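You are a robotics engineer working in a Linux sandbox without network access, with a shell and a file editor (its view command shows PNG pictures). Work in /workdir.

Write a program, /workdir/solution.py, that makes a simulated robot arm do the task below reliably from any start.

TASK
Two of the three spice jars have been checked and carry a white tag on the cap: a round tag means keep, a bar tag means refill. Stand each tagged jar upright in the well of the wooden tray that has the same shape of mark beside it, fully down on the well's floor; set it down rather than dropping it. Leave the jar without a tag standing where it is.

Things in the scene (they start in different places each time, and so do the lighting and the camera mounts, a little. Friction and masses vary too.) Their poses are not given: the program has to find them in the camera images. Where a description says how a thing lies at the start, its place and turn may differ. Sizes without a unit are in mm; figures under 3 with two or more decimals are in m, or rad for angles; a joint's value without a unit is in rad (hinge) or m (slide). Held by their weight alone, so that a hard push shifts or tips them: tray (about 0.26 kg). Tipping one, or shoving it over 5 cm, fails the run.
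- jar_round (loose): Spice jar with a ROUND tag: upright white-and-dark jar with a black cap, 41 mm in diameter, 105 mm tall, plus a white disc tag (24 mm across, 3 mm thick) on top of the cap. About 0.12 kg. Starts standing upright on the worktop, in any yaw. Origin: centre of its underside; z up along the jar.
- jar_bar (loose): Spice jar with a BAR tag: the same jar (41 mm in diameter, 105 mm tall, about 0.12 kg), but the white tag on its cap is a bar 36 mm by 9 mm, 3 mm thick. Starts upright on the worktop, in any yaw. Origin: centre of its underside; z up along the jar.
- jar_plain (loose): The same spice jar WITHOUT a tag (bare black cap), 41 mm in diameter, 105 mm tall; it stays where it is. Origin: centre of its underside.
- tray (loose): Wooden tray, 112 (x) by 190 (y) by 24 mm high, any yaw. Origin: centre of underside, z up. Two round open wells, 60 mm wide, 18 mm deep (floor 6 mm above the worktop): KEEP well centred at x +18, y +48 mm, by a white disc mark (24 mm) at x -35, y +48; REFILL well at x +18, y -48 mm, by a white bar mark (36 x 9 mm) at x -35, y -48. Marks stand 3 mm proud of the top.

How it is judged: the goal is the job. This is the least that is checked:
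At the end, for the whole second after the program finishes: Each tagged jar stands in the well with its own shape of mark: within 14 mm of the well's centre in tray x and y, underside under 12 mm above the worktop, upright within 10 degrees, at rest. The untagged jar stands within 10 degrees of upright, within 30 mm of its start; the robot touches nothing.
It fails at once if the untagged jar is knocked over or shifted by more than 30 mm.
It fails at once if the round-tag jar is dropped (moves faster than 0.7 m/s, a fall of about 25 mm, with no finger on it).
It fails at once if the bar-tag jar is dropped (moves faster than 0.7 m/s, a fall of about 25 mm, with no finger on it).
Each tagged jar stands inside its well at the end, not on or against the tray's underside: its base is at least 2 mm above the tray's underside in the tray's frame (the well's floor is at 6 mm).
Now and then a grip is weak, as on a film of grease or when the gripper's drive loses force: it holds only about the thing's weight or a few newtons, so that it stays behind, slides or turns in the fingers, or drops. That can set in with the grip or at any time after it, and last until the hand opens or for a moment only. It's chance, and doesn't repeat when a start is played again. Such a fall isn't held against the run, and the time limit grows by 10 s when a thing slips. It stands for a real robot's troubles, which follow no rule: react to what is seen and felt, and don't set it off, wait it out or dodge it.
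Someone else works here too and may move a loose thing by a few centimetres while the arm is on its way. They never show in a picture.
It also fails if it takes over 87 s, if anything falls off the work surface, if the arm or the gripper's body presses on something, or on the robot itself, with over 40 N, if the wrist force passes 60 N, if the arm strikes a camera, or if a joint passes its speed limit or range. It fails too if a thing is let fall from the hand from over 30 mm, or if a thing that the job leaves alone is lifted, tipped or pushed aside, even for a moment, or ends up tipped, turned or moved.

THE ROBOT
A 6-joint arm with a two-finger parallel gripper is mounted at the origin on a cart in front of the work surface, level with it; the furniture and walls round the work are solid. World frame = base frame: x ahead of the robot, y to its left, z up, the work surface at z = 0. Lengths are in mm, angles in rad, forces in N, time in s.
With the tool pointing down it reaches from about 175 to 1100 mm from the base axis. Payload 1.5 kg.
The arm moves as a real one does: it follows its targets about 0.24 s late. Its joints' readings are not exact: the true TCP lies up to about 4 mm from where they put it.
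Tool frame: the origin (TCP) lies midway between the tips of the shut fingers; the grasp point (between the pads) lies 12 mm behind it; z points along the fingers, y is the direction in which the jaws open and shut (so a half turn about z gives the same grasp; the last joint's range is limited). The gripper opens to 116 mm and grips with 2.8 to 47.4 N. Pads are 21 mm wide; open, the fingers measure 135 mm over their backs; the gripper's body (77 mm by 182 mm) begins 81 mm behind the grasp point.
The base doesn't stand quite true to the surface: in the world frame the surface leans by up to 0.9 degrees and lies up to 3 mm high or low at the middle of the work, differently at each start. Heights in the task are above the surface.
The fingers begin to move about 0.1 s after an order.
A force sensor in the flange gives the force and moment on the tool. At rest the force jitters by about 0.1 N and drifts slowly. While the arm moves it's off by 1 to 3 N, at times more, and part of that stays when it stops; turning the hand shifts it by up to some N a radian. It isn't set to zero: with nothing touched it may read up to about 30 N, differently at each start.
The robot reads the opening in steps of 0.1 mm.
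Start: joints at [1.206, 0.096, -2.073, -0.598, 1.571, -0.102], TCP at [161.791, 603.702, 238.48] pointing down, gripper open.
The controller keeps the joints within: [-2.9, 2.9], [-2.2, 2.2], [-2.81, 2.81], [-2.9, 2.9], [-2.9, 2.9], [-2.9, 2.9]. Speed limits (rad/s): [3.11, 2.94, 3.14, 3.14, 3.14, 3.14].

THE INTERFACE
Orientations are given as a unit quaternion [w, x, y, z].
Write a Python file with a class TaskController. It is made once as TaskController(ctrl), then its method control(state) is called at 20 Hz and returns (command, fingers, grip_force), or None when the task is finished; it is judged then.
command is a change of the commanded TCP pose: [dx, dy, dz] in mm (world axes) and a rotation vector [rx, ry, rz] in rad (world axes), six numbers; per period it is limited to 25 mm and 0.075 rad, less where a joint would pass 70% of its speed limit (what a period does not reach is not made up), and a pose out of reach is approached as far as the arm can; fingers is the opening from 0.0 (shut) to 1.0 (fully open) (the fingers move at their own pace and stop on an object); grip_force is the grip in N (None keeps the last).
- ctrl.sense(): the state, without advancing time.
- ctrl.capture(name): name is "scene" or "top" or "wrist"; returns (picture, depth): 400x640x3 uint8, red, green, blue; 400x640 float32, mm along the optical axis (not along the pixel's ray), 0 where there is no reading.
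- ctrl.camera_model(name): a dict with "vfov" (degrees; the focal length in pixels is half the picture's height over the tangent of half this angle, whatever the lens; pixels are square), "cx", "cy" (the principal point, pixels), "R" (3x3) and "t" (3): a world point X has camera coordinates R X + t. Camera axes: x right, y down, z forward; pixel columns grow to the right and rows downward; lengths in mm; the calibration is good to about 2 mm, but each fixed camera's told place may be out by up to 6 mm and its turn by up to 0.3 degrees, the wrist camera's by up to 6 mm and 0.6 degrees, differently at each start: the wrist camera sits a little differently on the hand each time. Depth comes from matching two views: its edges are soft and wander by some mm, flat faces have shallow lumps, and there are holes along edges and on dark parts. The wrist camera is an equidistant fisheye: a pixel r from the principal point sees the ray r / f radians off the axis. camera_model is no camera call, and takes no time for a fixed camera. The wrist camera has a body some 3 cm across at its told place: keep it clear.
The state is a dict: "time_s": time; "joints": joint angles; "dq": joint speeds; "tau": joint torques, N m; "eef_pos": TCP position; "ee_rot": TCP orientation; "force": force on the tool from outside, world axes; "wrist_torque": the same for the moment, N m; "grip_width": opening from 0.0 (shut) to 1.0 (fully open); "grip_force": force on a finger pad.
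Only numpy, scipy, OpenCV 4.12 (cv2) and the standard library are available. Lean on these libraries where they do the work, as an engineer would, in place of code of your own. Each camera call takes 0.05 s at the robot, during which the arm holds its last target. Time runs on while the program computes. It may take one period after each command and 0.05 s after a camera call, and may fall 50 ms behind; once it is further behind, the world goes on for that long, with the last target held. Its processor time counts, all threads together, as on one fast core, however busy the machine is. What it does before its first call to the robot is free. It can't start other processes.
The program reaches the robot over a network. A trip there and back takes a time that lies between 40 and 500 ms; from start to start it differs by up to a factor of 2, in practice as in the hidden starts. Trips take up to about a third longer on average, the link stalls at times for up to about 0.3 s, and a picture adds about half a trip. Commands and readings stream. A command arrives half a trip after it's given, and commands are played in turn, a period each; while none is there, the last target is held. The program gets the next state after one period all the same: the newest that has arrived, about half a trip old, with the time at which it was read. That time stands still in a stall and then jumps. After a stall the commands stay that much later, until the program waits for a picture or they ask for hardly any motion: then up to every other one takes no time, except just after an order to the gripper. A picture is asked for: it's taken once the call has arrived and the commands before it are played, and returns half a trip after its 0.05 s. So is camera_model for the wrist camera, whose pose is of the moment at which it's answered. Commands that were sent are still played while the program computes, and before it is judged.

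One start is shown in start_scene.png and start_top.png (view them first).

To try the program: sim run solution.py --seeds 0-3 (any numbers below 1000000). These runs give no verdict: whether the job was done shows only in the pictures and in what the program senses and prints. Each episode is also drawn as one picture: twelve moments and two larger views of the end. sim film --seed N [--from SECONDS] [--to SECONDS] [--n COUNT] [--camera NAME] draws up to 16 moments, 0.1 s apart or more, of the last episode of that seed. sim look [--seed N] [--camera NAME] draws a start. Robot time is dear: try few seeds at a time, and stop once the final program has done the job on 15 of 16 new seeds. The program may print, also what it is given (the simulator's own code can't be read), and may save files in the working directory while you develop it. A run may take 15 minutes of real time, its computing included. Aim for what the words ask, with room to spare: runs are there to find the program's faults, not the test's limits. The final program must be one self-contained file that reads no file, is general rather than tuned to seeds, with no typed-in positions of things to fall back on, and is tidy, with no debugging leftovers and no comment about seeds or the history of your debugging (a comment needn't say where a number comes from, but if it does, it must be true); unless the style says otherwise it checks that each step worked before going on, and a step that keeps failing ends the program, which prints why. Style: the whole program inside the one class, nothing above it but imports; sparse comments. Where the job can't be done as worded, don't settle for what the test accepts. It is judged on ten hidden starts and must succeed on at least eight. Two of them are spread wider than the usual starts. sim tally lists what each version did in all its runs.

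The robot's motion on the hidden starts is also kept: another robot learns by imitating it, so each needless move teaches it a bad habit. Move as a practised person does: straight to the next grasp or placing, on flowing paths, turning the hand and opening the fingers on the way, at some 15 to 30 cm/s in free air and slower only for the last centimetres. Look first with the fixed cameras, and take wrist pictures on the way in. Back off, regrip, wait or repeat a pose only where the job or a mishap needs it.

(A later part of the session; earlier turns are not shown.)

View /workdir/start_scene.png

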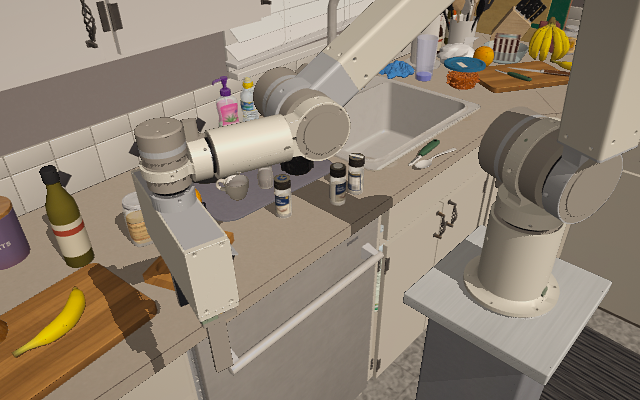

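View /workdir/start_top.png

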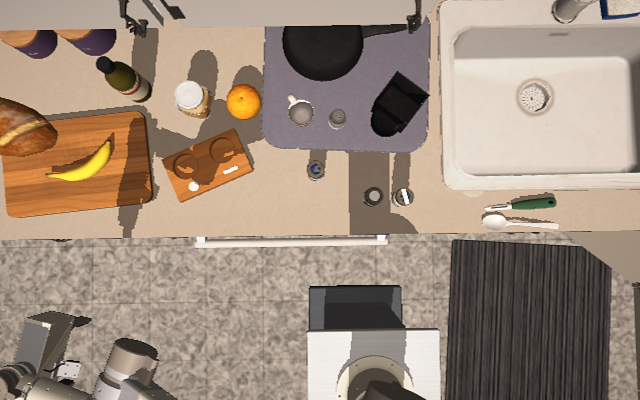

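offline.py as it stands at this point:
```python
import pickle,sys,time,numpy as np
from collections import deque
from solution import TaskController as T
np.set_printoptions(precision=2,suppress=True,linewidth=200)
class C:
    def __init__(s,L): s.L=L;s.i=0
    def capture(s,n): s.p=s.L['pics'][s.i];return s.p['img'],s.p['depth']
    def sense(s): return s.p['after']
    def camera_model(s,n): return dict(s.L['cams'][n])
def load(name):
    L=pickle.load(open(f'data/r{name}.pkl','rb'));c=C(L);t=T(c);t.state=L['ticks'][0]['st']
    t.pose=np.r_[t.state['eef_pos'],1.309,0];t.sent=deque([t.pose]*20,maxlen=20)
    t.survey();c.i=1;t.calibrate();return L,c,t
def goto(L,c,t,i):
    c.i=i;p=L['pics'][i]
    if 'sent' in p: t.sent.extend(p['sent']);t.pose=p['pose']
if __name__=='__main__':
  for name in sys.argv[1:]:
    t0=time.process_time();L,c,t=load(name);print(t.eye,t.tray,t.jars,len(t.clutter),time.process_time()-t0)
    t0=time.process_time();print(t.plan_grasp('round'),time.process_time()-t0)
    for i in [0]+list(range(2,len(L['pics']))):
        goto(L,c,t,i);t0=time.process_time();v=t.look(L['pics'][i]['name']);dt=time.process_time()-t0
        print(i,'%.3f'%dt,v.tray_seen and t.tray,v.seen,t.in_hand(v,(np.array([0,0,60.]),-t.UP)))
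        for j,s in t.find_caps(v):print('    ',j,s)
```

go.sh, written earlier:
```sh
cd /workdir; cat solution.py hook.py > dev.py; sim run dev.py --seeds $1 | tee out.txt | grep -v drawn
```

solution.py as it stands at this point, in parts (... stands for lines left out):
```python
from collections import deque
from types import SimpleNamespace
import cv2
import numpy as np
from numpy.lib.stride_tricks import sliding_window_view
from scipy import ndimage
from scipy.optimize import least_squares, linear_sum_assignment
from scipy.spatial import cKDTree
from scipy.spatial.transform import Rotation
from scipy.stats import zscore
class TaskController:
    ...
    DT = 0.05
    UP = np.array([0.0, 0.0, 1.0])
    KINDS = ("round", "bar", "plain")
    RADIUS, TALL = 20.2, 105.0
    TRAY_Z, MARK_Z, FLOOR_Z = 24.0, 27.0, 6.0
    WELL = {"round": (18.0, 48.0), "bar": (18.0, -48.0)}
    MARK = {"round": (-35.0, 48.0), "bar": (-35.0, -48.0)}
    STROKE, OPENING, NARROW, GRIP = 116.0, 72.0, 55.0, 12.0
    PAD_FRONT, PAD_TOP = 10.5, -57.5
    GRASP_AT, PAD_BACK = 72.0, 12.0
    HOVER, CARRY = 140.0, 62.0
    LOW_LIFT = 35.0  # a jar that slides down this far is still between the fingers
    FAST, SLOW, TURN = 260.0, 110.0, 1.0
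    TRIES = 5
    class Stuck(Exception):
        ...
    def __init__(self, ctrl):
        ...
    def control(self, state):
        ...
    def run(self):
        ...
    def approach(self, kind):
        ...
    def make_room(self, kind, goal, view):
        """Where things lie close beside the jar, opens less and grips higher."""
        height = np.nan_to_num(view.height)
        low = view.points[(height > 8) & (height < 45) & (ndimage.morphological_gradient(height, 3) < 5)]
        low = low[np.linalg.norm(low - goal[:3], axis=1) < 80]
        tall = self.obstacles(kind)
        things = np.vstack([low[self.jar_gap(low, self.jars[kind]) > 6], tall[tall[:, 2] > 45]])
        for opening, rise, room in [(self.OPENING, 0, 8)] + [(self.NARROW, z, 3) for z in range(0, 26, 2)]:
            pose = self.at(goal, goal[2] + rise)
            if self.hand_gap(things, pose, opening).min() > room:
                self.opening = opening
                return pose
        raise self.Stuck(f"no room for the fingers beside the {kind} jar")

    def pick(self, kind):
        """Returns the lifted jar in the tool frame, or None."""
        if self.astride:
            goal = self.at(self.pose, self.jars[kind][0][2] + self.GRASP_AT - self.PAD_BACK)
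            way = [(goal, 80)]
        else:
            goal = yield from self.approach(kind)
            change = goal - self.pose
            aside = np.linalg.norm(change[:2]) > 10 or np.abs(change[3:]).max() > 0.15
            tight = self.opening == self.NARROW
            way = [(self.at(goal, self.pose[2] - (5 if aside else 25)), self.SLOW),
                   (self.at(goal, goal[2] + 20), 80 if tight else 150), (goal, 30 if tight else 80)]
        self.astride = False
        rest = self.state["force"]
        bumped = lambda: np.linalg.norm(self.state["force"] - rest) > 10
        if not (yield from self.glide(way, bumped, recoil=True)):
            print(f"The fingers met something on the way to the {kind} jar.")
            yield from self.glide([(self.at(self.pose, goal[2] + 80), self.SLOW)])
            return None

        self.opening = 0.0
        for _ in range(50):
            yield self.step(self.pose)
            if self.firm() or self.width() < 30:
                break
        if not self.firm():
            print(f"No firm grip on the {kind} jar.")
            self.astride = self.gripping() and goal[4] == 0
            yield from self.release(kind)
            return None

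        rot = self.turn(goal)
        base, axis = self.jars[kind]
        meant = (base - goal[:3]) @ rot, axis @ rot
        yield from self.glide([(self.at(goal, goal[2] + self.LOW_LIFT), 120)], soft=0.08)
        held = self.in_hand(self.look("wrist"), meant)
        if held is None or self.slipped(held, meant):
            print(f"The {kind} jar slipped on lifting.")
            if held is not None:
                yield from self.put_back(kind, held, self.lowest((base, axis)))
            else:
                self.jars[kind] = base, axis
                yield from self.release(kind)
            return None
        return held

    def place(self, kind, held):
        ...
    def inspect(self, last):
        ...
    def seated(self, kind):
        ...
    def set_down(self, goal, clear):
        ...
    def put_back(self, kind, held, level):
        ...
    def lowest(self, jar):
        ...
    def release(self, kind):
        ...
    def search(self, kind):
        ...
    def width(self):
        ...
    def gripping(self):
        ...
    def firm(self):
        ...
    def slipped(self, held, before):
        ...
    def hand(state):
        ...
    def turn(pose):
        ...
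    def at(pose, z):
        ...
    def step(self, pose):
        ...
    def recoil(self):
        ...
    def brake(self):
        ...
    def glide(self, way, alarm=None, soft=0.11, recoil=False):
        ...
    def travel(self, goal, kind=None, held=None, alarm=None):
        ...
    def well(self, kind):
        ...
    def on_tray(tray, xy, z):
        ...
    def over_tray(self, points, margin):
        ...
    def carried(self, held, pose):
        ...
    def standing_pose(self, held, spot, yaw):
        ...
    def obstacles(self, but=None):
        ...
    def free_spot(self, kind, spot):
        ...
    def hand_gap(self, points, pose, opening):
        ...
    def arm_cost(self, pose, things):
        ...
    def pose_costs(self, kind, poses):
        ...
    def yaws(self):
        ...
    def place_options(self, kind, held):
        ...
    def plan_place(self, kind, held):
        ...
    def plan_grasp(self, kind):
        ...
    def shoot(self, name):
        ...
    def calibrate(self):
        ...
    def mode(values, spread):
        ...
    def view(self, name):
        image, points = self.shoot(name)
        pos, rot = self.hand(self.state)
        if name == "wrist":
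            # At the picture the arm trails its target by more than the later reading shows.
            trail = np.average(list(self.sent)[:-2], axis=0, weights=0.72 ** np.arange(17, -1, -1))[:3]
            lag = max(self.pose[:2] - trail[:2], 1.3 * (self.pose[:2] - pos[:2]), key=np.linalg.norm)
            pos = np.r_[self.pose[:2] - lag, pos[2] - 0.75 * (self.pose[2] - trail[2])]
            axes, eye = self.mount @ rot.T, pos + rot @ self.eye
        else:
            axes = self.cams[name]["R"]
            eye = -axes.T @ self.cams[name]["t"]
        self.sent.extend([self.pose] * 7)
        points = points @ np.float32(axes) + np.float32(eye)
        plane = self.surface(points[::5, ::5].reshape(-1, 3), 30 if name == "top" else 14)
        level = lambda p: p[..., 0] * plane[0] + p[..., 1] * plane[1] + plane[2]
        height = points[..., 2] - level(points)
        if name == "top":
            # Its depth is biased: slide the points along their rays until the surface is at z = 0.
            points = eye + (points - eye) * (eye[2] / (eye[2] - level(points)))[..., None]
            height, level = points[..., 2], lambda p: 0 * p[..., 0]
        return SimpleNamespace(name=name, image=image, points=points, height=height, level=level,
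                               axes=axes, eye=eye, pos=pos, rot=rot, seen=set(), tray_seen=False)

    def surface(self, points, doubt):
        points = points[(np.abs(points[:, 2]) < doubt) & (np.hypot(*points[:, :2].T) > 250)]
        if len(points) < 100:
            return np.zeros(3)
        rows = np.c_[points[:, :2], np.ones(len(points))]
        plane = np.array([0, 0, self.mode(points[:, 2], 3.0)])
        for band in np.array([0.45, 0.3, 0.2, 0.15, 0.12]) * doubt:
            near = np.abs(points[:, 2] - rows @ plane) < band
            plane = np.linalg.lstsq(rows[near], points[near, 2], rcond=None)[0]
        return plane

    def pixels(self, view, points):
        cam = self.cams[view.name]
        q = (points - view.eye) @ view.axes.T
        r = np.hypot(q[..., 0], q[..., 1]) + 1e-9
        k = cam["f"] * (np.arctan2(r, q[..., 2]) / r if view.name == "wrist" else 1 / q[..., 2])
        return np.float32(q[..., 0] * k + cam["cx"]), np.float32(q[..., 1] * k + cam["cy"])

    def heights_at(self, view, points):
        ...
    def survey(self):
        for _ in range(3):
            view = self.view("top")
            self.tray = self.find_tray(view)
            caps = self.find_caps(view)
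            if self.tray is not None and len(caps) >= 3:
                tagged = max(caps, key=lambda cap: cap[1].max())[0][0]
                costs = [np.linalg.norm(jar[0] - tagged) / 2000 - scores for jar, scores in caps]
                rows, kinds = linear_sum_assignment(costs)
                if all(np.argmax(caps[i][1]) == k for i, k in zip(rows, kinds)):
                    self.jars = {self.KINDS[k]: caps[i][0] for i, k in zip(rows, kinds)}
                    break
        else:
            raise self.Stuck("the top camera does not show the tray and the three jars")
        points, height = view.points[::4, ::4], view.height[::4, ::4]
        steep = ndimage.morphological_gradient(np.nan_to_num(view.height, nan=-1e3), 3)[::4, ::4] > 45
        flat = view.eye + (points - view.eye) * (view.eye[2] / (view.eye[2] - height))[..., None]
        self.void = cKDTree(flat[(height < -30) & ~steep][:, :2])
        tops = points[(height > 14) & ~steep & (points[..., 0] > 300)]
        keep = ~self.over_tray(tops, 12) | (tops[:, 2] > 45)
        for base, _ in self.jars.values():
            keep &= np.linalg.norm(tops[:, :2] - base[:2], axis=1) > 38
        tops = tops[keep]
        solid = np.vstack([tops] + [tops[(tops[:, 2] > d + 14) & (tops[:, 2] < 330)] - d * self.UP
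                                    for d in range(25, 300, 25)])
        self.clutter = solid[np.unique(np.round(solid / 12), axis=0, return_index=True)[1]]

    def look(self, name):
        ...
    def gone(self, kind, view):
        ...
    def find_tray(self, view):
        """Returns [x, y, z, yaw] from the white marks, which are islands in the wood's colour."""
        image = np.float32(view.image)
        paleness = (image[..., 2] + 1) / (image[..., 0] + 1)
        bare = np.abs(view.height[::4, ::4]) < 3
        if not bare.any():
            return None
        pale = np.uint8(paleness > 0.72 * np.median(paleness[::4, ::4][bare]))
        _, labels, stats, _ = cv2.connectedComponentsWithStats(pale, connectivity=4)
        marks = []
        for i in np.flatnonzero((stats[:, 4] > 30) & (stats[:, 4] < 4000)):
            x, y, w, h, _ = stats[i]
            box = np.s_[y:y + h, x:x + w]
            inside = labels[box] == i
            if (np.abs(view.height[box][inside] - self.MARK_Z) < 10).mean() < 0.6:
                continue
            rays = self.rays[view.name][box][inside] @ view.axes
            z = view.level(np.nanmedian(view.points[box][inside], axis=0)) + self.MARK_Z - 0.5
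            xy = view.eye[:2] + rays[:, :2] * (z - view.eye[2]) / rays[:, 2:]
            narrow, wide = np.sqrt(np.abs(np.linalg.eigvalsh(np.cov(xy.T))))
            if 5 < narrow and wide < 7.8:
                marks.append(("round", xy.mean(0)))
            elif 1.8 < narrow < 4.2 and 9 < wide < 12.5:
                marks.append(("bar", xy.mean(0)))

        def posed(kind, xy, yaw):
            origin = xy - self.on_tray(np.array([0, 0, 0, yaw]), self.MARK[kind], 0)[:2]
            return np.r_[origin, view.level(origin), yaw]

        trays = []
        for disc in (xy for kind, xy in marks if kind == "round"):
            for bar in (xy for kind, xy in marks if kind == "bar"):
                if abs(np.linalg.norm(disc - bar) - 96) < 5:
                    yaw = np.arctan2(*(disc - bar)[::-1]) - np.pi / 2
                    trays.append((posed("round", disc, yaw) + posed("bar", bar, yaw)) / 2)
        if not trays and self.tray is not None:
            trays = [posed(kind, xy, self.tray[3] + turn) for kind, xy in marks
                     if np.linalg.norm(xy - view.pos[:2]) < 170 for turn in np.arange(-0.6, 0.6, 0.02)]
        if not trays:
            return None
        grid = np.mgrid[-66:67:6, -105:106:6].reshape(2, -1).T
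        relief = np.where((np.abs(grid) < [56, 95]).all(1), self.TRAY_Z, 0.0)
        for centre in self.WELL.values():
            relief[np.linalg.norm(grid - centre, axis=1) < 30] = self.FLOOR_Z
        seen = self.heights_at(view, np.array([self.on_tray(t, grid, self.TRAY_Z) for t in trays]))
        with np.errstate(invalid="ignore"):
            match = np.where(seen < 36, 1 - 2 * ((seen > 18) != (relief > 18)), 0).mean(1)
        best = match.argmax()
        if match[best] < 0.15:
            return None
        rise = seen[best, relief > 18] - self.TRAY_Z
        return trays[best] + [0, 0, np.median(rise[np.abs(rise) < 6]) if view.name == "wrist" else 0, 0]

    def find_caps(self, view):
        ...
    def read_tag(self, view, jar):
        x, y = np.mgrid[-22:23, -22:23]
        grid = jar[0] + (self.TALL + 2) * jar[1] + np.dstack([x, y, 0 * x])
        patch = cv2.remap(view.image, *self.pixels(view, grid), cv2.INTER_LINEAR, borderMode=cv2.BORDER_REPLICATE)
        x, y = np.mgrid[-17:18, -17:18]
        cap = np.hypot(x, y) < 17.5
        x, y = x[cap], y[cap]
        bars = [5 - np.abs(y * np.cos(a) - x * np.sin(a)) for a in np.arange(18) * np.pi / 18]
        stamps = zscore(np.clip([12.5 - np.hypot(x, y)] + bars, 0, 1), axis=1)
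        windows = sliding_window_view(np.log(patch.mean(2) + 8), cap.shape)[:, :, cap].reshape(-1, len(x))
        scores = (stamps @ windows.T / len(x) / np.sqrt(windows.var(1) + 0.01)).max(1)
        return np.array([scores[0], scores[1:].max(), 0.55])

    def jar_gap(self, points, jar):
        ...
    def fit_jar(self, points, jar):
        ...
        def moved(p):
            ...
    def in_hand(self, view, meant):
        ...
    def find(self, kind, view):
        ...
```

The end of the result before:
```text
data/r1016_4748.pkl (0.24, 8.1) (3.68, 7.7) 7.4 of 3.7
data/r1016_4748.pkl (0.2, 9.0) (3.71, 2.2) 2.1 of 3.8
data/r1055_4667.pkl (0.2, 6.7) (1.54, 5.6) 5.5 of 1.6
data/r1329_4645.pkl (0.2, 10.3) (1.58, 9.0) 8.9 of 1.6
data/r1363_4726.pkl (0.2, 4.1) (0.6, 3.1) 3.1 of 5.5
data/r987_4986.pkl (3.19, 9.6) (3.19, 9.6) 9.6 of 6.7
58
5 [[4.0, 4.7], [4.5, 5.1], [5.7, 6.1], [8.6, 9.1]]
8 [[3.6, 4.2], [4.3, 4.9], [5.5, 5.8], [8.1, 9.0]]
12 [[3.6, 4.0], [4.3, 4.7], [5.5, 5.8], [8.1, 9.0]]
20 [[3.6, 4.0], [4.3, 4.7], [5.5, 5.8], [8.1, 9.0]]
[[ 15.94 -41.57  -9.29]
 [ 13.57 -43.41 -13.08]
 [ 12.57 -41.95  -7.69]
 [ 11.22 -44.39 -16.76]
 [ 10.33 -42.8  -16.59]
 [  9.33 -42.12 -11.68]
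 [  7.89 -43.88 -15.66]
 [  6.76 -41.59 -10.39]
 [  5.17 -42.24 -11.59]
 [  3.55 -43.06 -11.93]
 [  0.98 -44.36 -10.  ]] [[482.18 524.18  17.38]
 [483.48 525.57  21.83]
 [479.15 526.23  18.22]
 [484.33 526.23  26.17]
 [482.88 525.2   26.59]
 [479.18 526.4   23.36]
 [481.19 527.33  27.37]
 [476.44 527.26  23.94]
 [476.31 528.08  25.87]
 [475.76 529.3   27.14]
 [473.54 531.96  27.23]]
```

```bash
cd /workdir; python3 - <<'E'
s=open('solution.py').read()
def R(a,b):
    global s
    assert s.count(a)==1,a
    s=s.replace(a,b)
R("(self.NARROW, z, 3)","(self.NARROW, z, 6)")
R("[(self.OPENING, 0, 8)]","[(self.OPENING, 0, 9)]")
R("(height, 3) < 5)","(height, 3) < 8)")
R("(goal, 30 if tight else 80)","(goal, 20 if tight else 80)")
R("72.0, 55.0, 12.0","72.0, 54.0, 12.0")
open('solution.py','w').write(s)
E
cat solution.py > dev.py; cat >> dev.py <<'E'

np.set_printoptions(precision=2,suppress=True,linewidth=200)
class TaskController(TaskController):
    def find_caps(s,v):
        r=super().find_caps(v); s.sc=[(np.round(j[0][:2]).tolist(),np.round(c[:2],2).tolist()) for j,c in r]; return r
    def pick(s,k):
        g=s.plan_grasp(k);J=[j[0] for j in s.jars.values()]
        print(np.round(s.tray),np.round(s.eye,1),'plain',np.round(s.jars['plain'][0][:2]),s.sc,'gap %.0f'%s.hand_gap(s.obstacles(k),g,72).min(),'yaw %.1f'%g[3]); raise s.Stuck('probe'); yield
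E
sim run dev.py --seeds 100-123 | grep -v -e drawn -e peaks -e printed -e probe -e ': ran'; cat solution.py | sed -n 1,420p
```

```text
    [534. 372.   0.  -3.] [  75.3    8.4 -179.3] plain [481. 118.] [([481.0, 118.0], [0.06, 0.08]), ([468.0, -120.0], [0.92, 0.35]), ([425.0, -186.0], [0.44, 0.91])] gap 50 yaw 1.2
    [510. 357.   0.   1.] [  74.3    7.3 -178.2] plain [ 444. -130.] [([916.0, -483.0], [0.3, 0.61]), ([492.0, -59.0], [0.41, 0.88]), ([444.0, -130.0], [0.29, 0.15]), ([421.0, 144.0], [0.92, 0.34])] gap 114 yaw -1.7
    [543. 405.   0.  -1.] [  69.     8.7 -185.2] plain [445. -36.] [([510.0, 123.0], [0.48, 0.89]), ([446.0, -110.0], [0.93, 0.35]), ([445.0, -36.0], [0.01, 0.2])] gap 73 yaw 1.3
    [545. 398.   0.  -4.] [  73.7    5.2 -180. ] plain [478. 163.] [([912.0, -461.0], [0.32, 0.63]), ([478.0, 163.0], [0.36, 0.34]), ([434.0, -57.0], [0.92, 0.35]), ([428.0, 78.0], [0.38, 0.84])] gap 32 yaw -0.8
    [512. 375.   0.  -2.] [  74.5    9.4 -178.5] plain [444. -84.] [([519.0, 63.0], [0.31, 0.9]), ([445.0, 53.0], [0.93, 0.34]), ([444.0, -84.0], [0.16, 0.1])] gap 26 yaw 0.9
    [463. 295.   0.   0.] [  70.3    2.7 -178.6] plain [481. -19.] [([481.0, -19.0], [0.22, 0.11]), ([433.0, -126.0], [0.45, 0.89]), ([432.0, 72.0], [0.92, 0.36])] gap 58 yaw 2.5
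    [464. 296.   0.  -0.] [  71.     7.2 -177.5] plain [ 519. -150.] [([908.0, -482.0], [0.35, 0.49]), ([519.0, -150.0], [0.19, 0.16]), ([506.0, -49.0], [0.9, 0.42]), ([437.0, 67.0], [0.27, 0.9])] gap 89 yaw 2.1
    [531. 368.   0.   1.] [  71.5    6.4 -182. ] plain [437.  86.] [([507.0, 92.0], [0.38, 0.89]), ([469.0, -146.0], [0.93, 0.36]), ([437.0, 86.0], [0.19, 0.19])] gap 28 yaw -0.5
    [543. 355.   0.  -1.] [  75.8    8.5 -183.4] plain [464.  49.] [([514.0, -122.0], [0.94, 0.35]), ([464.0, 49.0], [0.3, 0.28]), ([438.0, -42.0], [0.44, 0.9])] gap 46 yaw 1.3
    Stopped: the top camera does not show the tray and the three jars
    [530. 380.   0.   0.] [  74.7    7.8 -176.8] plain [ 470. -123.] [([472.0, 218.0], [0.3, 0.91]), ([461.0, 1.0], [0.94, 0.34]), ([470.0, -123.0], [0.23, 0.13])] gap 45 yaw 2.2
    [525. 381.   0.   1.] [  73.     6.7 -178.8] plain [ 472. -127.] [([472.0, -127.0], [0.26, 0.18]), ([431.0, -26.0], [0.39, 0.88]), ([426.0, 194.0], [0.94, 0.35])] gap 116 yaw -1.2
    [466. 274.   0.  -3.] [  70.6    4.5 -178.4] plain [ 456. -109.] [([521.0, 130.0], [0.33, 0.87]), ([459.0, 5.0], [0.94, 0.35]), ([456.0, -109.0], [-0.03, 0.15])] gap 31 yaw 0.3
    [510. 372.   0.   1.] [  66.1    7.3 -178.7] plain [439.  -5.] [([501.0, 100.0], [0.92, 0.35]), ([439.0, -5.0], [0.19, 0.21]), ([436.0, -112.0], [0.44, 0.9])] gap 75 yaw -1.8
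    [516. 342.   0.   1.] [  73.1    8.  -182.9] plain [496. 118.] [([506.0, -129.0], [0.37, 0.87]), ([496.0, 118.0], [0.26, 0.23]), ([457.0, -26.0], [0.91, 0.36])] gap 70 yaw -1.1
    [542. 394.   0.  -4.] [  68.6    8.1 -185.5] plain [ 426. -147.] [([908.0, -484.0], [0.35, 0.63]), ([516.0, 81.0], [0.93, 0.36]), ([448.0, 69.0], [0.32, 0.87]), ([426.0, -147.0], [0.25, 0.21])] gap 23 yaw -0.5
    [501. 339.   0.  -3.] [  66.2   11.1 -180.6] plain [ 448. -106.] [([906.0, -477.0], [0.31, 0.64]), ([454.0, -27.0], [0.35, 0.89]), ([444.0, 48.0], [0.91, 0.34]), ([448.0, -106.0], [0.23, 0.12])] gap 28 yaw 1.0
    [522. 363.   0.  -1.] [  68.7    7.6 -184.6] plain [523. 100.] [([903.0, -472.0], [0.23, 0.47]), ([523.0, 100.0], [0.03, 0.1]), ([439.0, 112.0], [0.28, 0.89]), ([420.0, -118.0], [0.93, 0.34])] gap 25 yaw 2.1
    [514. 390.   0.  -2.] [  70.6   10.  -181.8] plain [420.  52.] [([499.0, 49.0], [0.94, 0.36]), ([495.0, -32.0], [0.39, 0.89]), ([420.0, 52.0], [0.05, 0.16])] gap 21 yaw 0.9
    [501. 376.   0.  -2.] [  77.4    6.5 -177.2] plain [437. 118.] [([524.0, -25.0], [0.51, 0.87]), ([441.0, -206.0], [0.94, 0.33]), ([437.0, 118.0], [0.27, 0.2])] gap 51 yaw 1.2
    [530. 335.   0.   1.] [  70.3   10.8 -181.1] plain [ 484. -116.] [([515.0, 160.0], [0.5, 0.84]), ([484.0, -116.0], [0.19, 0.11]), ([441.0, 30.0], [0.91, 0.35])] gap 61 yaw 1.9
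    [529. 356.   0.   1.] [  68.2    4.3 -177.9] plain [ 511. -107.] [([513.0, 7.0], [0.93, 0.35]), ([511.0, -107.0], [0.18, 0.14]), ([439.0, 64.0], [0.34, 0.92])] gap 55 yaw 2.5
    [497. 306.   0.  -2.] [  73.1    7.  -183.4] plain [ 519. -111.] [([519.0, -111.0], [0.2, 0.08]), ([490.0, 57.0], [0.93, 0.34]), ([448.0, -9.0], [0.45, 0.88])] gap 45 yaw 1.3
    [523. 354.   0.  -2.] [  72.6    8.6 -177.9] plain [516.   8.] [([516.0, 8.0], [0.14, 0.15]), ([461.0, 173.0], [0.42, 0.87]), ([436.0, -31.0], [0.93, 0.34])] gap 101 yaw 1.3
24 run
from collections import deque
from types import SimpleNamespace

import cv2
import numpy as np
from numpy.lib.stride_tricks import sliding_window_view
from scipy import ndimage
from scipy.optimize import least_squares, linear_sum_assignment
from scipy.spatial import cKDTree
from scipy.spatial.transform import Rotation
from scipy.stats import zscore


class TaskController:
    """Stands the two tagged jars in their wells.

    A hand pose is [x, y, z, yaw, pitch]; the jaw axis always stays level.
    A jar is (centre of its underside, unit axis towards the cap).
    """

    DT = 0.05
    UP = np.array([0.0, 0.0, 1.0])
    KINDS = ("round", "bar", "plain")
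    RADIUS, TALL = 20.2, 105.0
    TRAY_Z, MARK_Z, FLOOR_Z = 24.0, 27.0, 6.0
    WELL = {"round": (18.0, 48.0), "bar": (18.0, -48.0)}
    MARK = {"round": (-35.0, 48.0), "bar": (-35.0, -48.0)}
    STROKE, OPENING, NARROW, GRIP = 116.0, 72.0, 54.0, 12.0
    PAD_FRONT, PAD_TOP = 10.5, -57.5
    GRASP_AT, PAD_BACK = 72.0, 12.0
    HOVER, CARRY = 140.0, 62.0
    LOW_LIFT = 35.0  # a jar that slides down this far is still between the fingers
    FAST, SLOW, TURN = 260.0, 110.0, 1.0
    TRIES = 5

    class Stuck(Exception):
        pass

    def __init__(self, ctrl):
        cv2.setNumThreads(1)
        self.ctrl = ctrl
        self.opening = self.STROKE
        self.cams, self.rays, self.jars = {}, {}, {}
        self.tray = None
        self.astride = False
        self.job = self.run()

    def control(self, state):
        self.state = state
        try:
            return next(self.job), self.opening / self.STROKE, self.GRIP
        except self.Stuck as why:
            print("Stopped:", why)
        except StopIteration:
            print("Both tagged jars stand in their wells.")
        return None

    # The job

    def run(self):
        pos, rot = self.hand(self.state)
        self.pose = np.r_[pos, np.arctan2(rot[1, 0], rot[0, 0]), 0.0]
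        self.home = self.pose.copy()
        self.sent = deque([self.pose] * 20, maxlen=20)
        self.survey()
        self.calibrate()
        tries = dict.fromkeys(self.WELL, 0)
        todo = list(self.WELL)
        while todo:
            kind = min(todo, key=lambda k: (-tries[k], np.linalg.norm(self.jars[k][0] - self.tray[:3])))
            tries[kind] += 1
            if tries[kind] > self.TRIES:
                raise self.Stuck(f"the {kind} jar is not in its well after {self.TRIES} tries")
            held = yield from self.pick(kind)
            if held:
                yield from self.place(kind, held)
            if self.seated(kind):
                todo.remove(kind)
            if not todo:
                todo = yield from self.inspect(kind)

    def approach(self, kind):
        """Brings the hand over the jar for a close look; returns the grasp pose."""
        self.opening = self.OPENING
        goal = self.plan_grasp(kind)
        for _ in range(6):
            before = self.jars[kind]
            yield from self.travel(self.at(goal, max(self.HOVER, goal[2] + 80)))
            view = self.look("wrist")
            found = self.find(kind, view)
            if not found:
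                yield from self.search(kind)
            goal = self.plan_grasp(kind)
            base, axis = self.jars[kind]
            rolling = axis[2] < 0.5 and np.linalg.norm(np.cross(base - before[0], axis)[2]) > 8
            if found and not rolling and np.linalg.norm(goal[:2] - self.pose[:2]) < 60:
                return self.make_room(kind, goal, view)
        raise self.Stuck(f"no steady sight of the {kind} jar")

    def make_room(self, kind, goal, view):
        """Where things lie close beside the jar, opens less and grips higher."""
        height = np.nan_to_num(view.height)
        low = view.points[(height > 8) & (height < 45) & (ndimage.morphological_gradient(height, 3) < 8)]
        low = low[np.linalg.norm(low - goal[:3], axis=1) < 80]
        tall = self.obstacles(kind)
        things = np.vstack([low[self.jar_gap(low, self.jars[kind]) > 6], tall[tall[:, 2] > 45]])
        for opening, rise, room in [(self.OPENING, 0, 9)] + [(self.NARROW, z, 6) for z in range(0, 26, 2)]:
            pose = self.at(goal, goal[2] + rise)
            if self.hand_gap(things, pose, opening).min() > room:
                self.opening = opening
                return pose
        raise self.Stuck(f"no room for the fingers beside the {kind} jar")

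    def pick(self, kind):
        """Returns the lifted jar in the tool frame, or None."""
        if self.astride:
            goal = self.at(self.pose, self.jars[kind][0][2] + self.GRASP_AT - self.PAD_BACK)
            way = [(goal, 80)]
        else:
            goal = yield from self.approach(kind)
            change = goal - self.pose
            aside = np.linalg.norm(change[:2]) > 10 or np.abs(change[3:]).max() > 0.15
            tight = self.opening == self.NARROW
            way = [(self.at(goal, self.pose[2] - (5 if aside else 25)), self.SLOW),
                   (self.at(goal, goal[2] + 20), 80 if tight else 150), (goal, 20 if tight else 80)]
        self.astride = False
        rest = self.state["force"]
        bumped = lambda: np.linalg.norm(self.state["force"] - rest) > 10
        if not (yield from self.glide(way, bumped, recoil=True)):
            print(f"The fingers met something on the way to the {kind} jar.")
            yield from self.glide([(self.at(self.pose, goal[2] + 80), self.SLOW)])
            return None

        self.opening = 0.0
        for _ in range(50):
            yield self.step(self.pose)
            if self.firm() or self.width() < 30:
                break
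        if not self.firm():
            print(f"No firm grip on the {kind} jar.")
            self.astride = self.gripping() and goal[4] == 0
            yield from self.release(kind)
            return None

        rot = self.turn(goal)
        base, axis = self.jars[kind]
        meant = (base - goal[:3]) @ rot, axis @ rot
        yield from self.glide([(self.at(goal, goal[2] + self.LOW_LIFT), 120)], soft=0.08)
        held = self.in_hand(self.look("wrist"), meant)
        if held is None or self.slipped(held, meant):
            print(f"The {kind} jar slipped on lifting.")
            if held is not None:
                yield from self.put_back(kind, held, self.lowest((base, axis)))
            else:
                self.jars[kind] = base, axis
                yield from self.release(kind)
            return None
        return held

    def place(self, kind, held):
        for _ in range(5):
            hover = self.plan_place(kind, held)
            firm = self.firm()
            alarm = (lambda: not self.firm()) if firm else (lambda: not self.gripping())
            arrived = yield from self.travel(hover, kind, held, alarm)
            view = self.look("wrist")
            before, held = held, self.in_hand(view, held)
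            if held is None:
                print(f"The {kind} jar fell from the hand.")
                spot = self.pose if arrived else self.alarm_at
                self.jars[kind] = np.r_[spot[:2], 0.0], self.UP
                yield from self.search(kind)
                return
            base = view.pos + view.rot @ held[0]
            if not arrived:
                if self.slipped(held, before) and self.free_spot(kind, base):
                    print(f"The {kind} jar is slipping; setting it down.")
                    yield from self.put_back(kind, held, view.level(base))
                    return
                continue
            if not view.tray_seen:
                yield from self.glide([(self.at(self.pose, self.pose[2] + 60), self.SLOW)])
                if not self.look("wrist").tray_seen:
                    self.look("top")
                continue
            well = self.well(kind)
            goal = self.standing_pose(held, well, self.pose[3])
            gap = base[2] - well[2] - (self.MARK_Z - self.FLOOR_Z)
            if np.linalg.norm(goal[:2] - self.pose[:2]) > 60 or gap < 3:
                continue
            if (yield from self.set_down(goal, min(gap, 8.0) + self.MARK_Z - self.FLOOR_Z)):
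                self.jars[kind] = well, self.UP
                yield from self.release(kind)
                return
            print(f"The {kind} jar did not go down into its well.")
            yield from self.glide([(self.at(self.pose, hover[2]), self.SLOW)])
        raise self.Stuck(f"could not get the {kind} jar into its well")

    def inspect(self, last):
        """Returns the jars that do not stand in their wells."""
        yield from self.glide([(self.at(self.pose, max(self.pose[2], self.HOVER) + 10), 170)])
        view = self.look("wrist")
        wrong = []
        for kind in self.WELL:
            hidden = kind != last and not self.gone(kind, view)
            if kind not in view.seen and not hidden and not self.find(kind, view):
                yield from self.search(kind)
            if not self.seated(kind):
                print(f"The {kind} jar does not stand in its well.")
                wrong.append(kind)
        return wrong

    def seated(self, kind):
        base, axis = self.jars[kind]
        off = base - self.well(kind)
        return np.hypot(*off[:2]) < 13 and off[2] < 8 and axis[2] > np.cos(0.1)

    def set_down(self, goal, clear):
        """Lowers the jar until it bears on something; False if that comes too early."""
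        rest = self.state["force"][2]
        push = lambda: self.state["force"][2] - rest
        above = lambda: self.state["eef_pos"][2] - goal[2]
        way = [(self.at(goal, goal[2] + clear), 80), (self.at(goal, goal[2] + 6), 65),
               (self.at(goal, goal[2] - 0.5), 30)]
        if not (yield from self.glide(way, lambda: push() > 7 or not self.gripping(), recoil=True)):
            return above() < 7
        for tick in range(50):
            if push() > (2.5 if above() < 2.5 else 7) or above() < -4:
                break
            yield self.step(self.at(self.pose, self.pose[2] - 0.25 * (tick > 10)))
        yield from self.recoil()
        return above() < 7

    def put_back(self, kind, held, level):
        """Sets the jar down where it is, for a fresh grip."""
        drop = self.lowest(self.carried(held, self.pose)) - level
        if self.gripping() and drop > 2:
            # Were the jar to slide out now, the shut fingers would come down on its cap.
            speed = 35 if self.pose[2] - level > self.TALL and held[0][2] > 80 else 80
            way = [(self.at(self.pose, self.pose[2] - drop), speed)]
            yield from self.glide(way, lambda: not self.gripping(), soft=0.08, recoil=True)
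        base, axis = self.carried(held, self.pose)
        centred = np.linalg.norm(base[:2] - self.pose[:2]) < 6
        self.astride = self.gripping() and centred and axis[2] > np.cos(0.08) and self.pose[4] == 0
        self.jars[kind] = base, axis
        yield from self.release(kind)

    def lowest(self, jar):
        base, axis = jar
        return base[2] - self.RADIUS * np.hypot(*axis[:2]) + self.TALL * min(axis[2], 0)

    def release(self, kind):
        room = self.hand_gap(self.obstacles(kind), self.pose, self.OPENING).min()
        self.opening = self.OPENING if room > 8 else self.NARROW
        for _ in range(50):
            yield self.step(self.pose)
            if self.width() > 43:
                return
        raise self.Stuck("the fingers do not open")

    def search(self, kind):
        """Looks for a lost jar from above the place, then with the arm out of the way."""
        self.opening = self.OPENING
        yield from self.travel(np.r_[self.jars[kind][0][:2], self.HOVER + 50, self.pose[3], 0.0])
        if self.find(kind, self.look("wrist")) or self.find(kind, self.look("top")):
            return
        yield from self.travel(np.r_[self.home[:3], np.clip(self.pose[3], -1.0, 2.5), 0.0])
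        if not self.find(kind, self.look("top")):
            raise self.Stuck(f"the {kind} jar is nowhere to be seen")

    def width(self):
        return self.state["grip_width"] * self.STROKE

    def gripping(self):
        return abs(self.width() - 2 * self.RADIUS) < 3.5

    def firm(self):
        return self.gripping() and self.state["grip_force"] > 0.7 * self.GRIP

    def slipped(self, held, before):
        slide = (before[0] - held[0]) @ before[1]
        return slide > 12 or held[1] @ before[1] < np.cos(0.25) or not self.firm()

    # Motion

    @staticmethod
    def hand(state):
        return np.array(state["eef_pos"]), Rotation.from_quat(np.roll(state["ee_rot"], -1)).as_matrix()

    @staticmethod
    def turn(pose):
        return Rotation.from_euler("xyz", [np.pi, pose[4], pose[3]]).as_matrix()

    @staticmethod
    def at(pose, z):
        return np.r_[pose[:2], z, pose[3:]]

    def step(self, pose):
        spin = Rotation.from_matrix(self.turn(pose) @ self.turn(self.pose).T).as_rotvec()
        command = np.r_[pose[:3] - self.pose[:3], spin]
        self.pose = pose
        self.sent.append(pose)
        return command

    def recoil(self):
        """Takes the target back up to where the hand was when it felt something."""
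        z = self.state["eef_pos"][2]
        while z - self.pose[2] > 0.1:
            yield self.step(self.at(self.pose, min(z, self.pose[2] + 15)))

    def brake(self):
        stride = self.sent[-1] - self.sent[-2]
        for share in (0.8, 0.6, 0.4, 0.2, 0.1, 0, 0):
            yield self.step(self.pose + share * stride)

    def glide(self, way, alarm=None, soft=0.11, recoil=False):
        """Flows through (pose, speed) waypoints; False if the alarm stopped it."""
        poses = np.array([self.pose] + [pose for pose, _ in way])
        legs = np.diff(poses, axis=0)
        spans = np.maximum(np.linalg.norm(legs[:, :3], axis=1) / [speed for _, speed in way],
                           np.linalg.norm(legs[:, 3:] * [1, 1.6], axis=1) / self.TURN)
        times = np.r_[0, np.cumsum(spans + 1e-6)]
        ticks = np.arange(-2 * soft, times[-1] + 2.5 * soft + self.DT / 2, self.DT)
        path = np.column_stack([np.interp(ticks, times, column) for column in poses.T])
        path = ndimage.gaussian_filter1d(path, soft / self.DT, axis=0, mode="nearest", truncate=2.5)
        path[-1] = poses[-1]
        for pose in path:
            if alarm and alarm():
                self.alarm_at = self.state["eef_pos"]
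                yield from self.recoil() if recoil else self.brake()
                return False
            yield self.step(pose)
        return True

    def travel(self, goal, kind=None, held=None, alarm=None):
        """Rises clear, then takes the cheapest way round or over what is in between."""
        start = self.pose
        chord = goal[:2] - start[:2]
        length = np.linalg.norm(chord)
        if length < 25:
            corner = self.at(start if goal[2] > start[2] else goal, max(start[2], goal[2]))
            return (yield from self.glide([(corner, 150), (goal, self.SLOW)], alarm))
        hang, reach = (goal[2] - self.carried(held, goal)[0][2], 48.0) if held else (0.0, 65.0)
        reach += 55 * max(abs(np.sin(start[4])), abs(np.sin(goal[4])))
        cruise = goal[2] + (self.CARRY - self.LOW_LIFT - self.FLOOR_Z if held else 10)
        solid = self.obstacles(kind)
        things = solid[(solid[:, 2] < 330) & (solid[:, 2] + hang + 22 > cruise)]
        ends = np.linalg.norm(things[:, None, :2] - [start[:2], goal[:2]], axis=2).min(1)
        reach = np.clip(ends - 3, 30.0, reach) if held else reach
        s = np.linspace(0, 1, 21)
        side = np.array([-chord[1], chord[0]]) / length
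        best = None
        for bow in (0, 20, -20, 40, -40, 60, -60, 85, -85) if held else (0,):
            for skew in (1.0, 0.6, 1.7) if bow else (1.0,):
                u = s ** skew
                xy = start[:2] + np.outer(u, chord) + np.outer(bow * np.sin(np.pi * s), side)
                near = cKDTree(xy).query(things[:, :2])[0] < reach
                z = max(cruise, things[near, 2].max(initial=-np.inf) + hang + 22)
                brink = np.maximum(55 - self.void.query(xy)[0], 0).mean() if held else 0
                run = np.r_[0, np.cumsum(np.linalg.norm(np.diff(xy, axis=0), axis=1))]
                cost = run[-1] + 2.5 * z + 6 * brink
                if best is None or cost < best[0]:
                    best = cost, xy, z, run
        _, xy, z, run = best
        share = run / run[-1]
        turned = np.clip(run / max(run[-1] - 35, 1), 0, 1)
        heights = z + max(start[2] - z, 0) * (1 - share)
        poses = np.column_stack([xy, heights, start[3:] + np.outer(turned, goal[3:] - start[3:])])
        # A leaning hand reaches out sideways: go higher if that gives its body more room.
        if max(abs(start[4]), abs(goal[4])) > 0.2:
            solid = solid[cKDTree(xy).query(solid[:, :2])[0] < 260]
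            room = lambda rise: min(self.hand_gap(solid, self.at(pose, pose[2] + rise), self.OPENING).min(initial=20)
                                    for pose in poses[::2])
            poses[:, 2] += max((0, 30, 60, 90), key=room)
        way = [(poses[0], 170)]
        for pose, done in zip(poses[1:], run[1:]):
            way.append((pose, min(self.FAST, 170 + 2 * done, 130 + 2.2 * (run[-1] - done))))
        if poses[-1, 2] > goal[2] + 45:
            way.append((self.at(goal, goal[2] + 25), 170))
        return (yield from self.glide(way + [(goal, 90)], alarm))

    # Planning

    def well(self, kind):
        return self.on_tray(self.tray, self.WELL[kind], self.FLOOR_Z)

    @staticmethod
    def on_tray(tray, xy, z):
        c, s = np.cos(tray[3]), np.sin(tray[3])
        x, y = np.transpose(xy)
        return tray[:3] + np.transpose([c * x - s * y, s * x + c * y, z + 0 * x])

    def over_tray(self, points, margin):
        c, s = np.cos(self.tray[3]), np.sin(self.tray[3])
        local = (points[..., :2] - self.tray[:2]) @ [[c, -s], [s, c]]
        return (np.abs(local) < np.array([56, 95]) + margin).all(-1)

    def carried(self, held, pose):
        rot = self.turn(pose)
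        return pose[:3] + rot @ held[0], rot @ held[1]

    def standing_pose(self, held, spot, yaw):
        pitch = np.arctan2(-held[1][0], -held[1][2])
        pose = np.r_[0, 0, 0, yaw, pitch if abs(pitch) > 0.06 else 0.0]
        pose[:3] = spot - self.turn(pose) @ held[0]
        return pose

    def obstacles(self, but=None):
        angle, along = np.meshgrid(np.arange(12) * np.pi / 6, np.linspace(0, self.TALL + 3, 6))
        x, y = np.meshgrid(np.linspace(-56, 56, 9), np.linspace(-95, 95, 14))
        parts = [self.clutter, self.on_tray(self.tray, np.c_[x.ravel(), y.ravel()], self.MARK_Z)]
        shell = np.c_[self.RADIUS * np.cos(angle).ravel(), self.RADIUS * np.sin(angle).ravel(), along.ravel()]
        for kind, (base, axis) in self.jars.items():
            if kind != but:
                parts.append(base + Rotation.align_vectors(axis, self.UP)[0].apply(shell))
        return np.vstack(parts)

    def free_spot(self, kind, spot):
        near = np.linalg.norm(self.obstacles(kind)[:, :2] - spot[:2], axis=1).min()
        return near > 38 and self.void.query(spot[:2])[0] > 35
```

```bash
cd /workdir; export OMP_NUM_THREADS=1; bash go.sh 109; k=$(grep -o 'log .*' out.txt | cut -c5-); python3 - $k <<'E'
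from offline import *
import cv2
L=pickle.load(open(f'data/r{sys.argv[1]}.pkl','rb'));c=C(L);t=T(c);t.state=L['ticks'][0]['st']
t.pose=np.r_[t.state['eef_pos'],1.309,0];t.sent=deque([t.pose]*20,maxlen=20)
v=t.view('top');print(t.find_tray(v),t.find_caps(v))
h=cv2.applyColorMap(np.clip((np.nan_to_num(v.height,nan=-99)+15)/150*255,0,255).astype(np.uint8),cv2.COLORMAP_TURBO)
im=np.float32(v.image);pal=(im[...,2]+1)/(im[...,0]+1);print(np.median(pal[np.abs(v.height)<3]))
cv2.imwrite('v.png',np.vstack([cv2.resize(a[110:250,130:470],None,fx=4,fy=4,interpolation=0) for a in (v.image[...,::-1],h,np.uint8(np.dstack([np.clip(pal,0,1)*255]*3)))]))
E
```

View /workdir/v.png

```text
seed 109: ran (2.53 s)
  peaks (forces smoothed over 0.04 s; joint_speed as a share of its limit): {'wrist_N': 0.02, 'joint_speed': 0.0}
  printed:
    Stopped: the top camera does not show the tray and the three jars
    log 1031_4894
1 run
None [((array([ 915.42, -489.25,   20.52]), array([0., 0., 1.])), array([0.32, 0.6 , 0.55])), ((array([526.96,  30.88,  -7.1 ]), array([0., 0., 1.])), array([0.35, 0.87, 0.55])), ((array([465.73,  69.49,  -5.35]), array([0., 0., 1.])), array([0.13, 0.17, 0.55])), ((array([444.61, -75.89,  -3.23]), array([0., 0., 1.])), array([0.93, 0.36, 0.55]))]
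0.8243243
```

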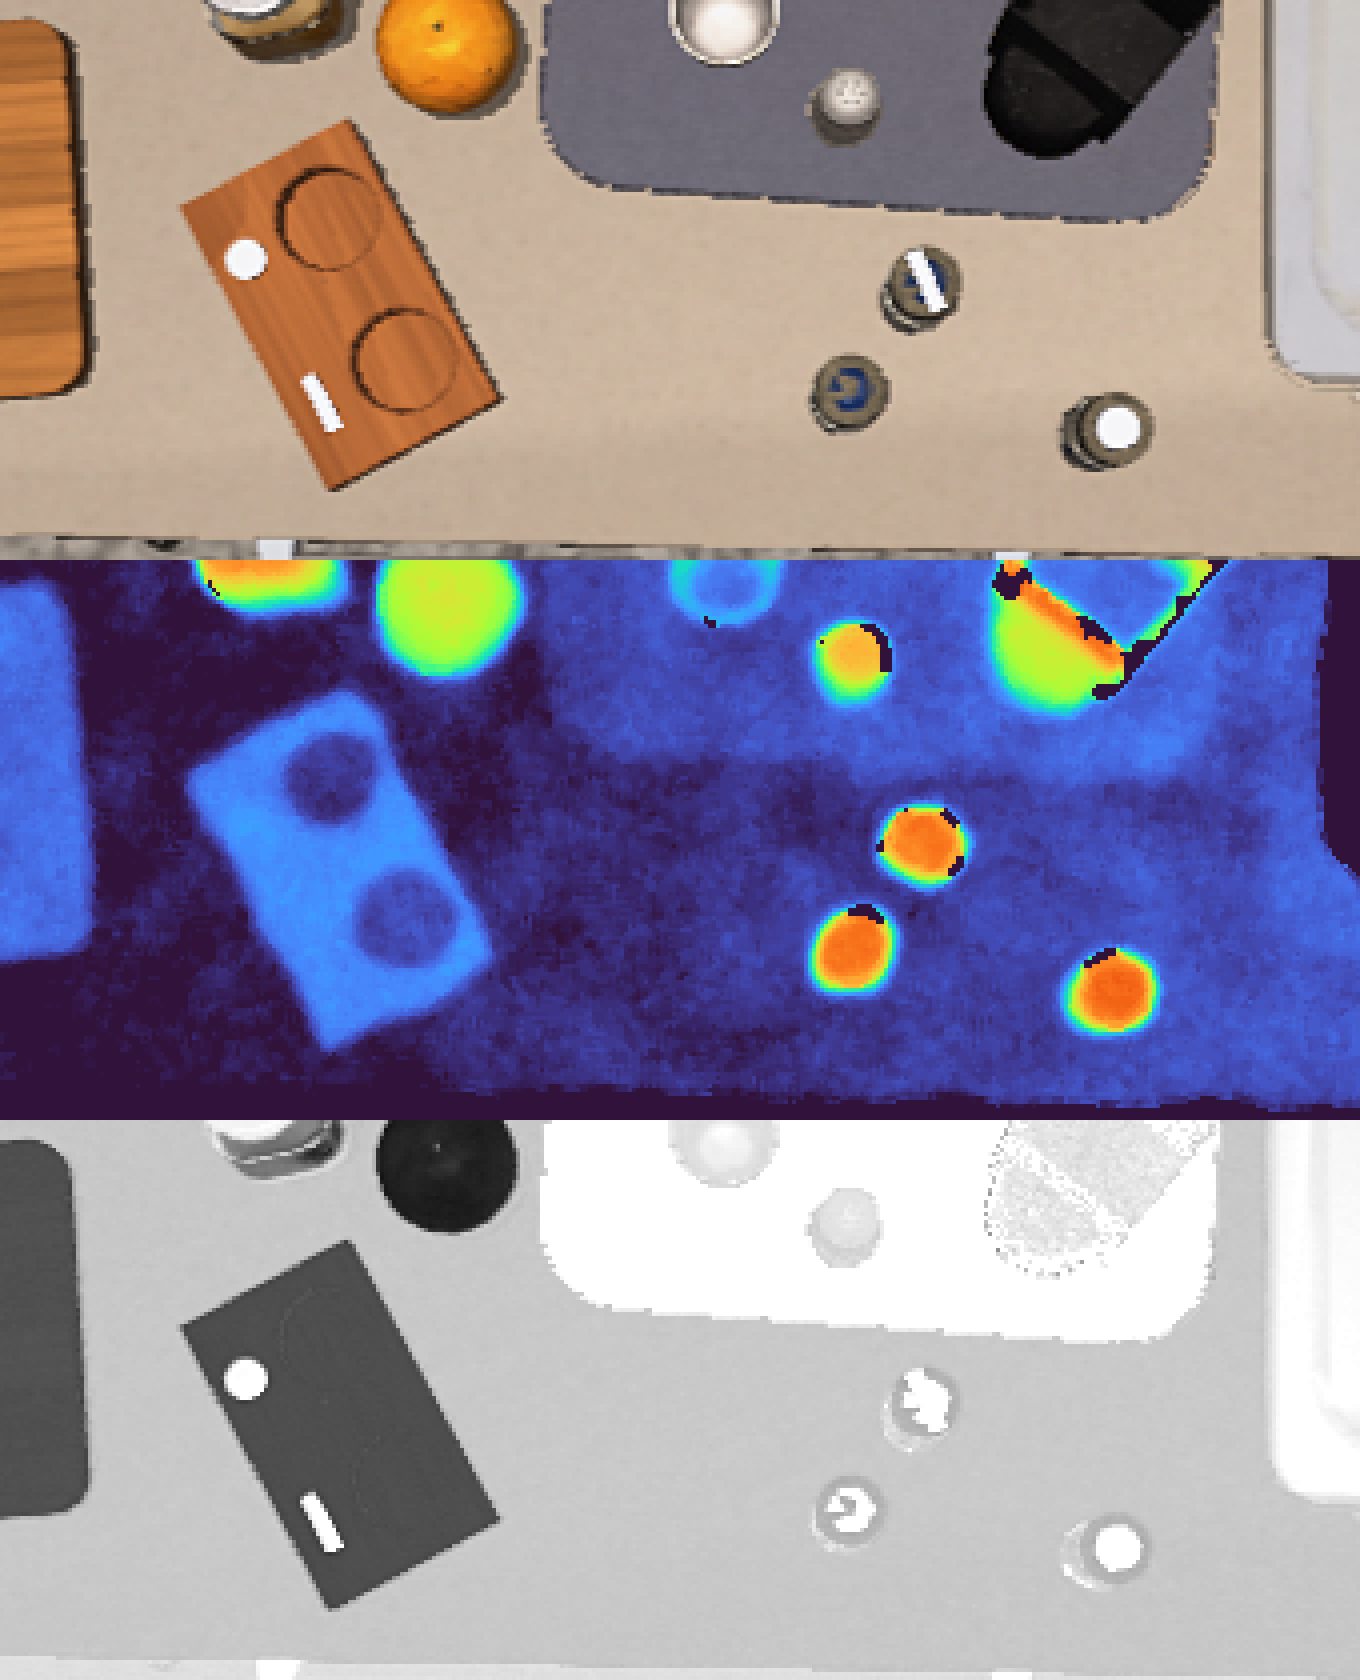

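```bash
cd /workdir; export OMP_NUM_THREADS=1; cp solution.py old.py; python3 - <<'E'
s=open('solution.py').read()
def R(a,b):
    global s
    assert s.count(a)==1,a
    s=s.replace(a,b)
R("""        plane = self.surface(points[::5, ::5].reshape(-1, 3), 30 if name == "top" else 14)
""","""        paleness = (image[..., 2] + np.float32(1)) / (image[..., 0] + np.float32(1))
        plane = self.surface(points[::5, ::5], paleness[::5, ::5], 45 if name == "top" else 18)
""")
R("""height=height, level=level,
                               axes=axes,""","""height=height, level=level,
                               paleness=paleness, axes=axes,""")
R("""pos=pos, rot=rot, seen=set(), tray_seen=False)""","""pos=pos, rot=rot, seen=set())""")
a=s.index("    def surface(");b=s.index("    def pixels(")
s=s[:a]+'''    def surface(self, points, paleness, doubt):
        """Fits a plane to the points near z = 0 that have the worktop's colour."""
        near = (np.abs(points[..., 2]) < doubt) & (np.hypot(points[..., 0], points[..., 1]) > 250)
        if self.worktop is None:
            self.worktop = self.mode(paleness[near], 0.03)
        points = points[near & (np.abs(paleness / self.worktop - 1) < 0.12)]
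        if len(points) < 60:
            return np.zeros(3)
        rows = np.c_[points[:, :2], np.ones(len(points))]
        near = np.ones(len(points), bool)
        for _ in range(5):
            plane = np.linalg.lstsq(rows[near], points[near, 2], rcond=None)[0]
            errors = np.abs(points[:, 2] - rows @ plane)
            near = errors <= 2.5 * np.median(errors)
        return plane

'''+s[b:]
R("self.tray = None\n        self.astride","self.tray = self.worktop = self.alarm_at = None\n        self.astride")
a=s.index("        image = np.float32(view.image)\n");b=s.index("        _, labels, stats, _ = cv2.connectedComponentsWithStats(pale")
s=s[:a]+"        pale = np.uint8(view.paleness > 0.74 * self.worktop)\n"+s[b:]
R("self.MARK_Z) < 10).mean()","self.MARK_Z) < 13).mean()")
R("""            z = view.level(np.nanmedian(view.points[box][inside], axis=0)) + self.MARK_Z - 0.5
""","""            middle = np.nanmedian(view.points[box][inside], axis=0)
            z = middle[2] if view.name == "wrist" else self.MARK_Z
""")
R("if all(np.argmax(caps[i][1]) == k for i, k in zip(rows, kinds)):","if all(np.argmax(caps[i][1]) == k for i, k in zip(rows, kinds)):")
R("scores[1:].max(), 0.55]","scores[1:].max(), 0.66]")
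R("10.5, -57.5","10.5, -57.0")
R("""        with np.errstate(invalid="ignore"):
            match = np.where(seen < 36, 1 - 2 * ((seen > 18) != (relief > 18)), 0).mean(1)
""","""        match = np.where(seen < 36, 1 - 2 * ((seen > 16) != (relief > 16)), 0).mean(1)
""")
R("rise = seen[best, relief > 18]","rise = seen[best, relief > 16]")
open('solution.py','w').write(s)
E
python3 - <<'E'
from offline import *
import glob,old
for f in sorted(glob.glob('data/r*.pkl')):
    n=f[6:-4]
    if n=='1031_4894':
        L=pickle.load(open(f,'rb'));c=C(L);t=T(c);t.state=L['ticks'][0]['st'];t.pose=np.r_[t.state['eef_pos'],1.309,0];t.sent=deque([t.pose]*20,maxlen=20);t.survey();print(t.tray,t.jars);continue
    L,c,t=load(n)
    c.i=0;v=t.view('top');hs=[t.heights_at(v,t.on_tray(t.tray,np.array([[-35.,0],[0,0],[-10,10],[30,0]]),24)).mean()]+[j[0][2] for j in t.jars.values()]
    rat=[];sc=[];tr=[]
    for i,p in enumerate(L['pics']):
        if i<2 or p['name']!='wrist':continue
        goto(L,c,t,i);v=t.look('wrist');k=np.abs(v.height)<2.5
        rat.append(t.mode(v.paleness[k][::20],.03)/t.worktop)
        sc+=[s[:2].max() for j,s in t.find_caps(v)]
        tr.append(int(v.tray_seen))
    sc=np.array(sc)
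    print(n,'%.2f'%t.worktop,np.round(hs),np.round([min(rat),max(rat)],2),'scores near thr',sc[(sc>.45)&(sc<.8)],''.join(map(str,tr)))
E
```

```text
1016_4748 0.80 [25.  0.  1.  3.] [1.05 1.06] scores near thr [0.79] 00000010011
1022_4590 0.77 [25.  0. -1. -3.] [1.05 1.05] scores near thr [] 000010011
[515.36 368.34   0.    -1.06] {'bar': (array([525.52,  31.13,  -1.07]), array([0., 0., 1.])), 'plain': (array([464.69,  70.48,   1.26]), array([0., 0., 1.])), 'round': (array([444.37, -75.15,   1.09]), array([0., 0., 1.]))}
1055_4667 0.76 [25. -1. -2.  3.] [1.07 1.07] scores near thr [0.75 0.75 0.78] 111100111
1117_4631 0.73 [25. -0.  2.  1.] [1.03 1.04] scores near thr [0.77] 0010011
1159_4857 0.76 [24.  1.  2.  2.] [1.05 1.05] scores near thr [] 001111111
1205_4616 0.77 [24. -2.  1.  1.] [1.03 1.04] scores near thr [0.79] 00111110011
1215_4735 0.70 [23. -2. -3.  2.] [1.03 1.06] scores near thr [] 0010011
1225_4490 0.70 [23.  0.  0.  0.] [1.08 1.08] scores near thr [0.77] 00111110011
1239_4621 0.78 [24. -2.  1. -1.] [1.03 1.03] scores near thr [0.78] 1110011
1252_4705 0.73 [23. -3. -1.  3.] [1.06 1.15] scores near thr [0.8] 0010011
1254_4850 0.78 [24. -0. -1. -0.] [1.03 1.03] scores near thr [] 0010011
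1272_4743 0.75 [24. -1. -1.  2.] [1.07 1.07] scores near thr [] 001111
1289_4678 0.77 [23.  1. -0.  0.] [1.04 1.04] scores near thr [0.79 0.7 ] 0011
1301_4763 0.77 [23.  1. -1.  2.] [1.05 1.06] scores near thr [] 0010011
1302_4846 0.77 [22.  0.  1. -1.] [1.08 1.09] scores near thr [0.75 0.7  0.76] 11111110011
1322_4509 0.66 [24. -1. -1.  0.] [1.11 1.11] scores near thr [0.58 0.73 0.72 0.77 0.8 ] 11100111111
1329_4645 0.75 [23.  0. -0. -0.] [1.06 1.07] scores near thr [0.66 0.48] 0000111010011
1343_4817 0.74 [24. -2. -0. -1.] [1.05 1.06] scores near thr [] 11111010011
1354_4578 0.79 [23.  1. -0.  3.] [1.06 1.06] scores near thr [0.59 0.79] 0010011
1363_4726 0.73 [22.  1. -1. -1.] [1.05 1.06] scores near thr [0.7  0.77] 001001100111
975_4659 0.80 [25. -2.  1.  1.] [1.04 1.04] scores near thr [] 101010011
987_4986 0.79 [23. -1.  1.  2.] [1.03 1.04] scores near thr [0.55 0.77] 00111110011
```

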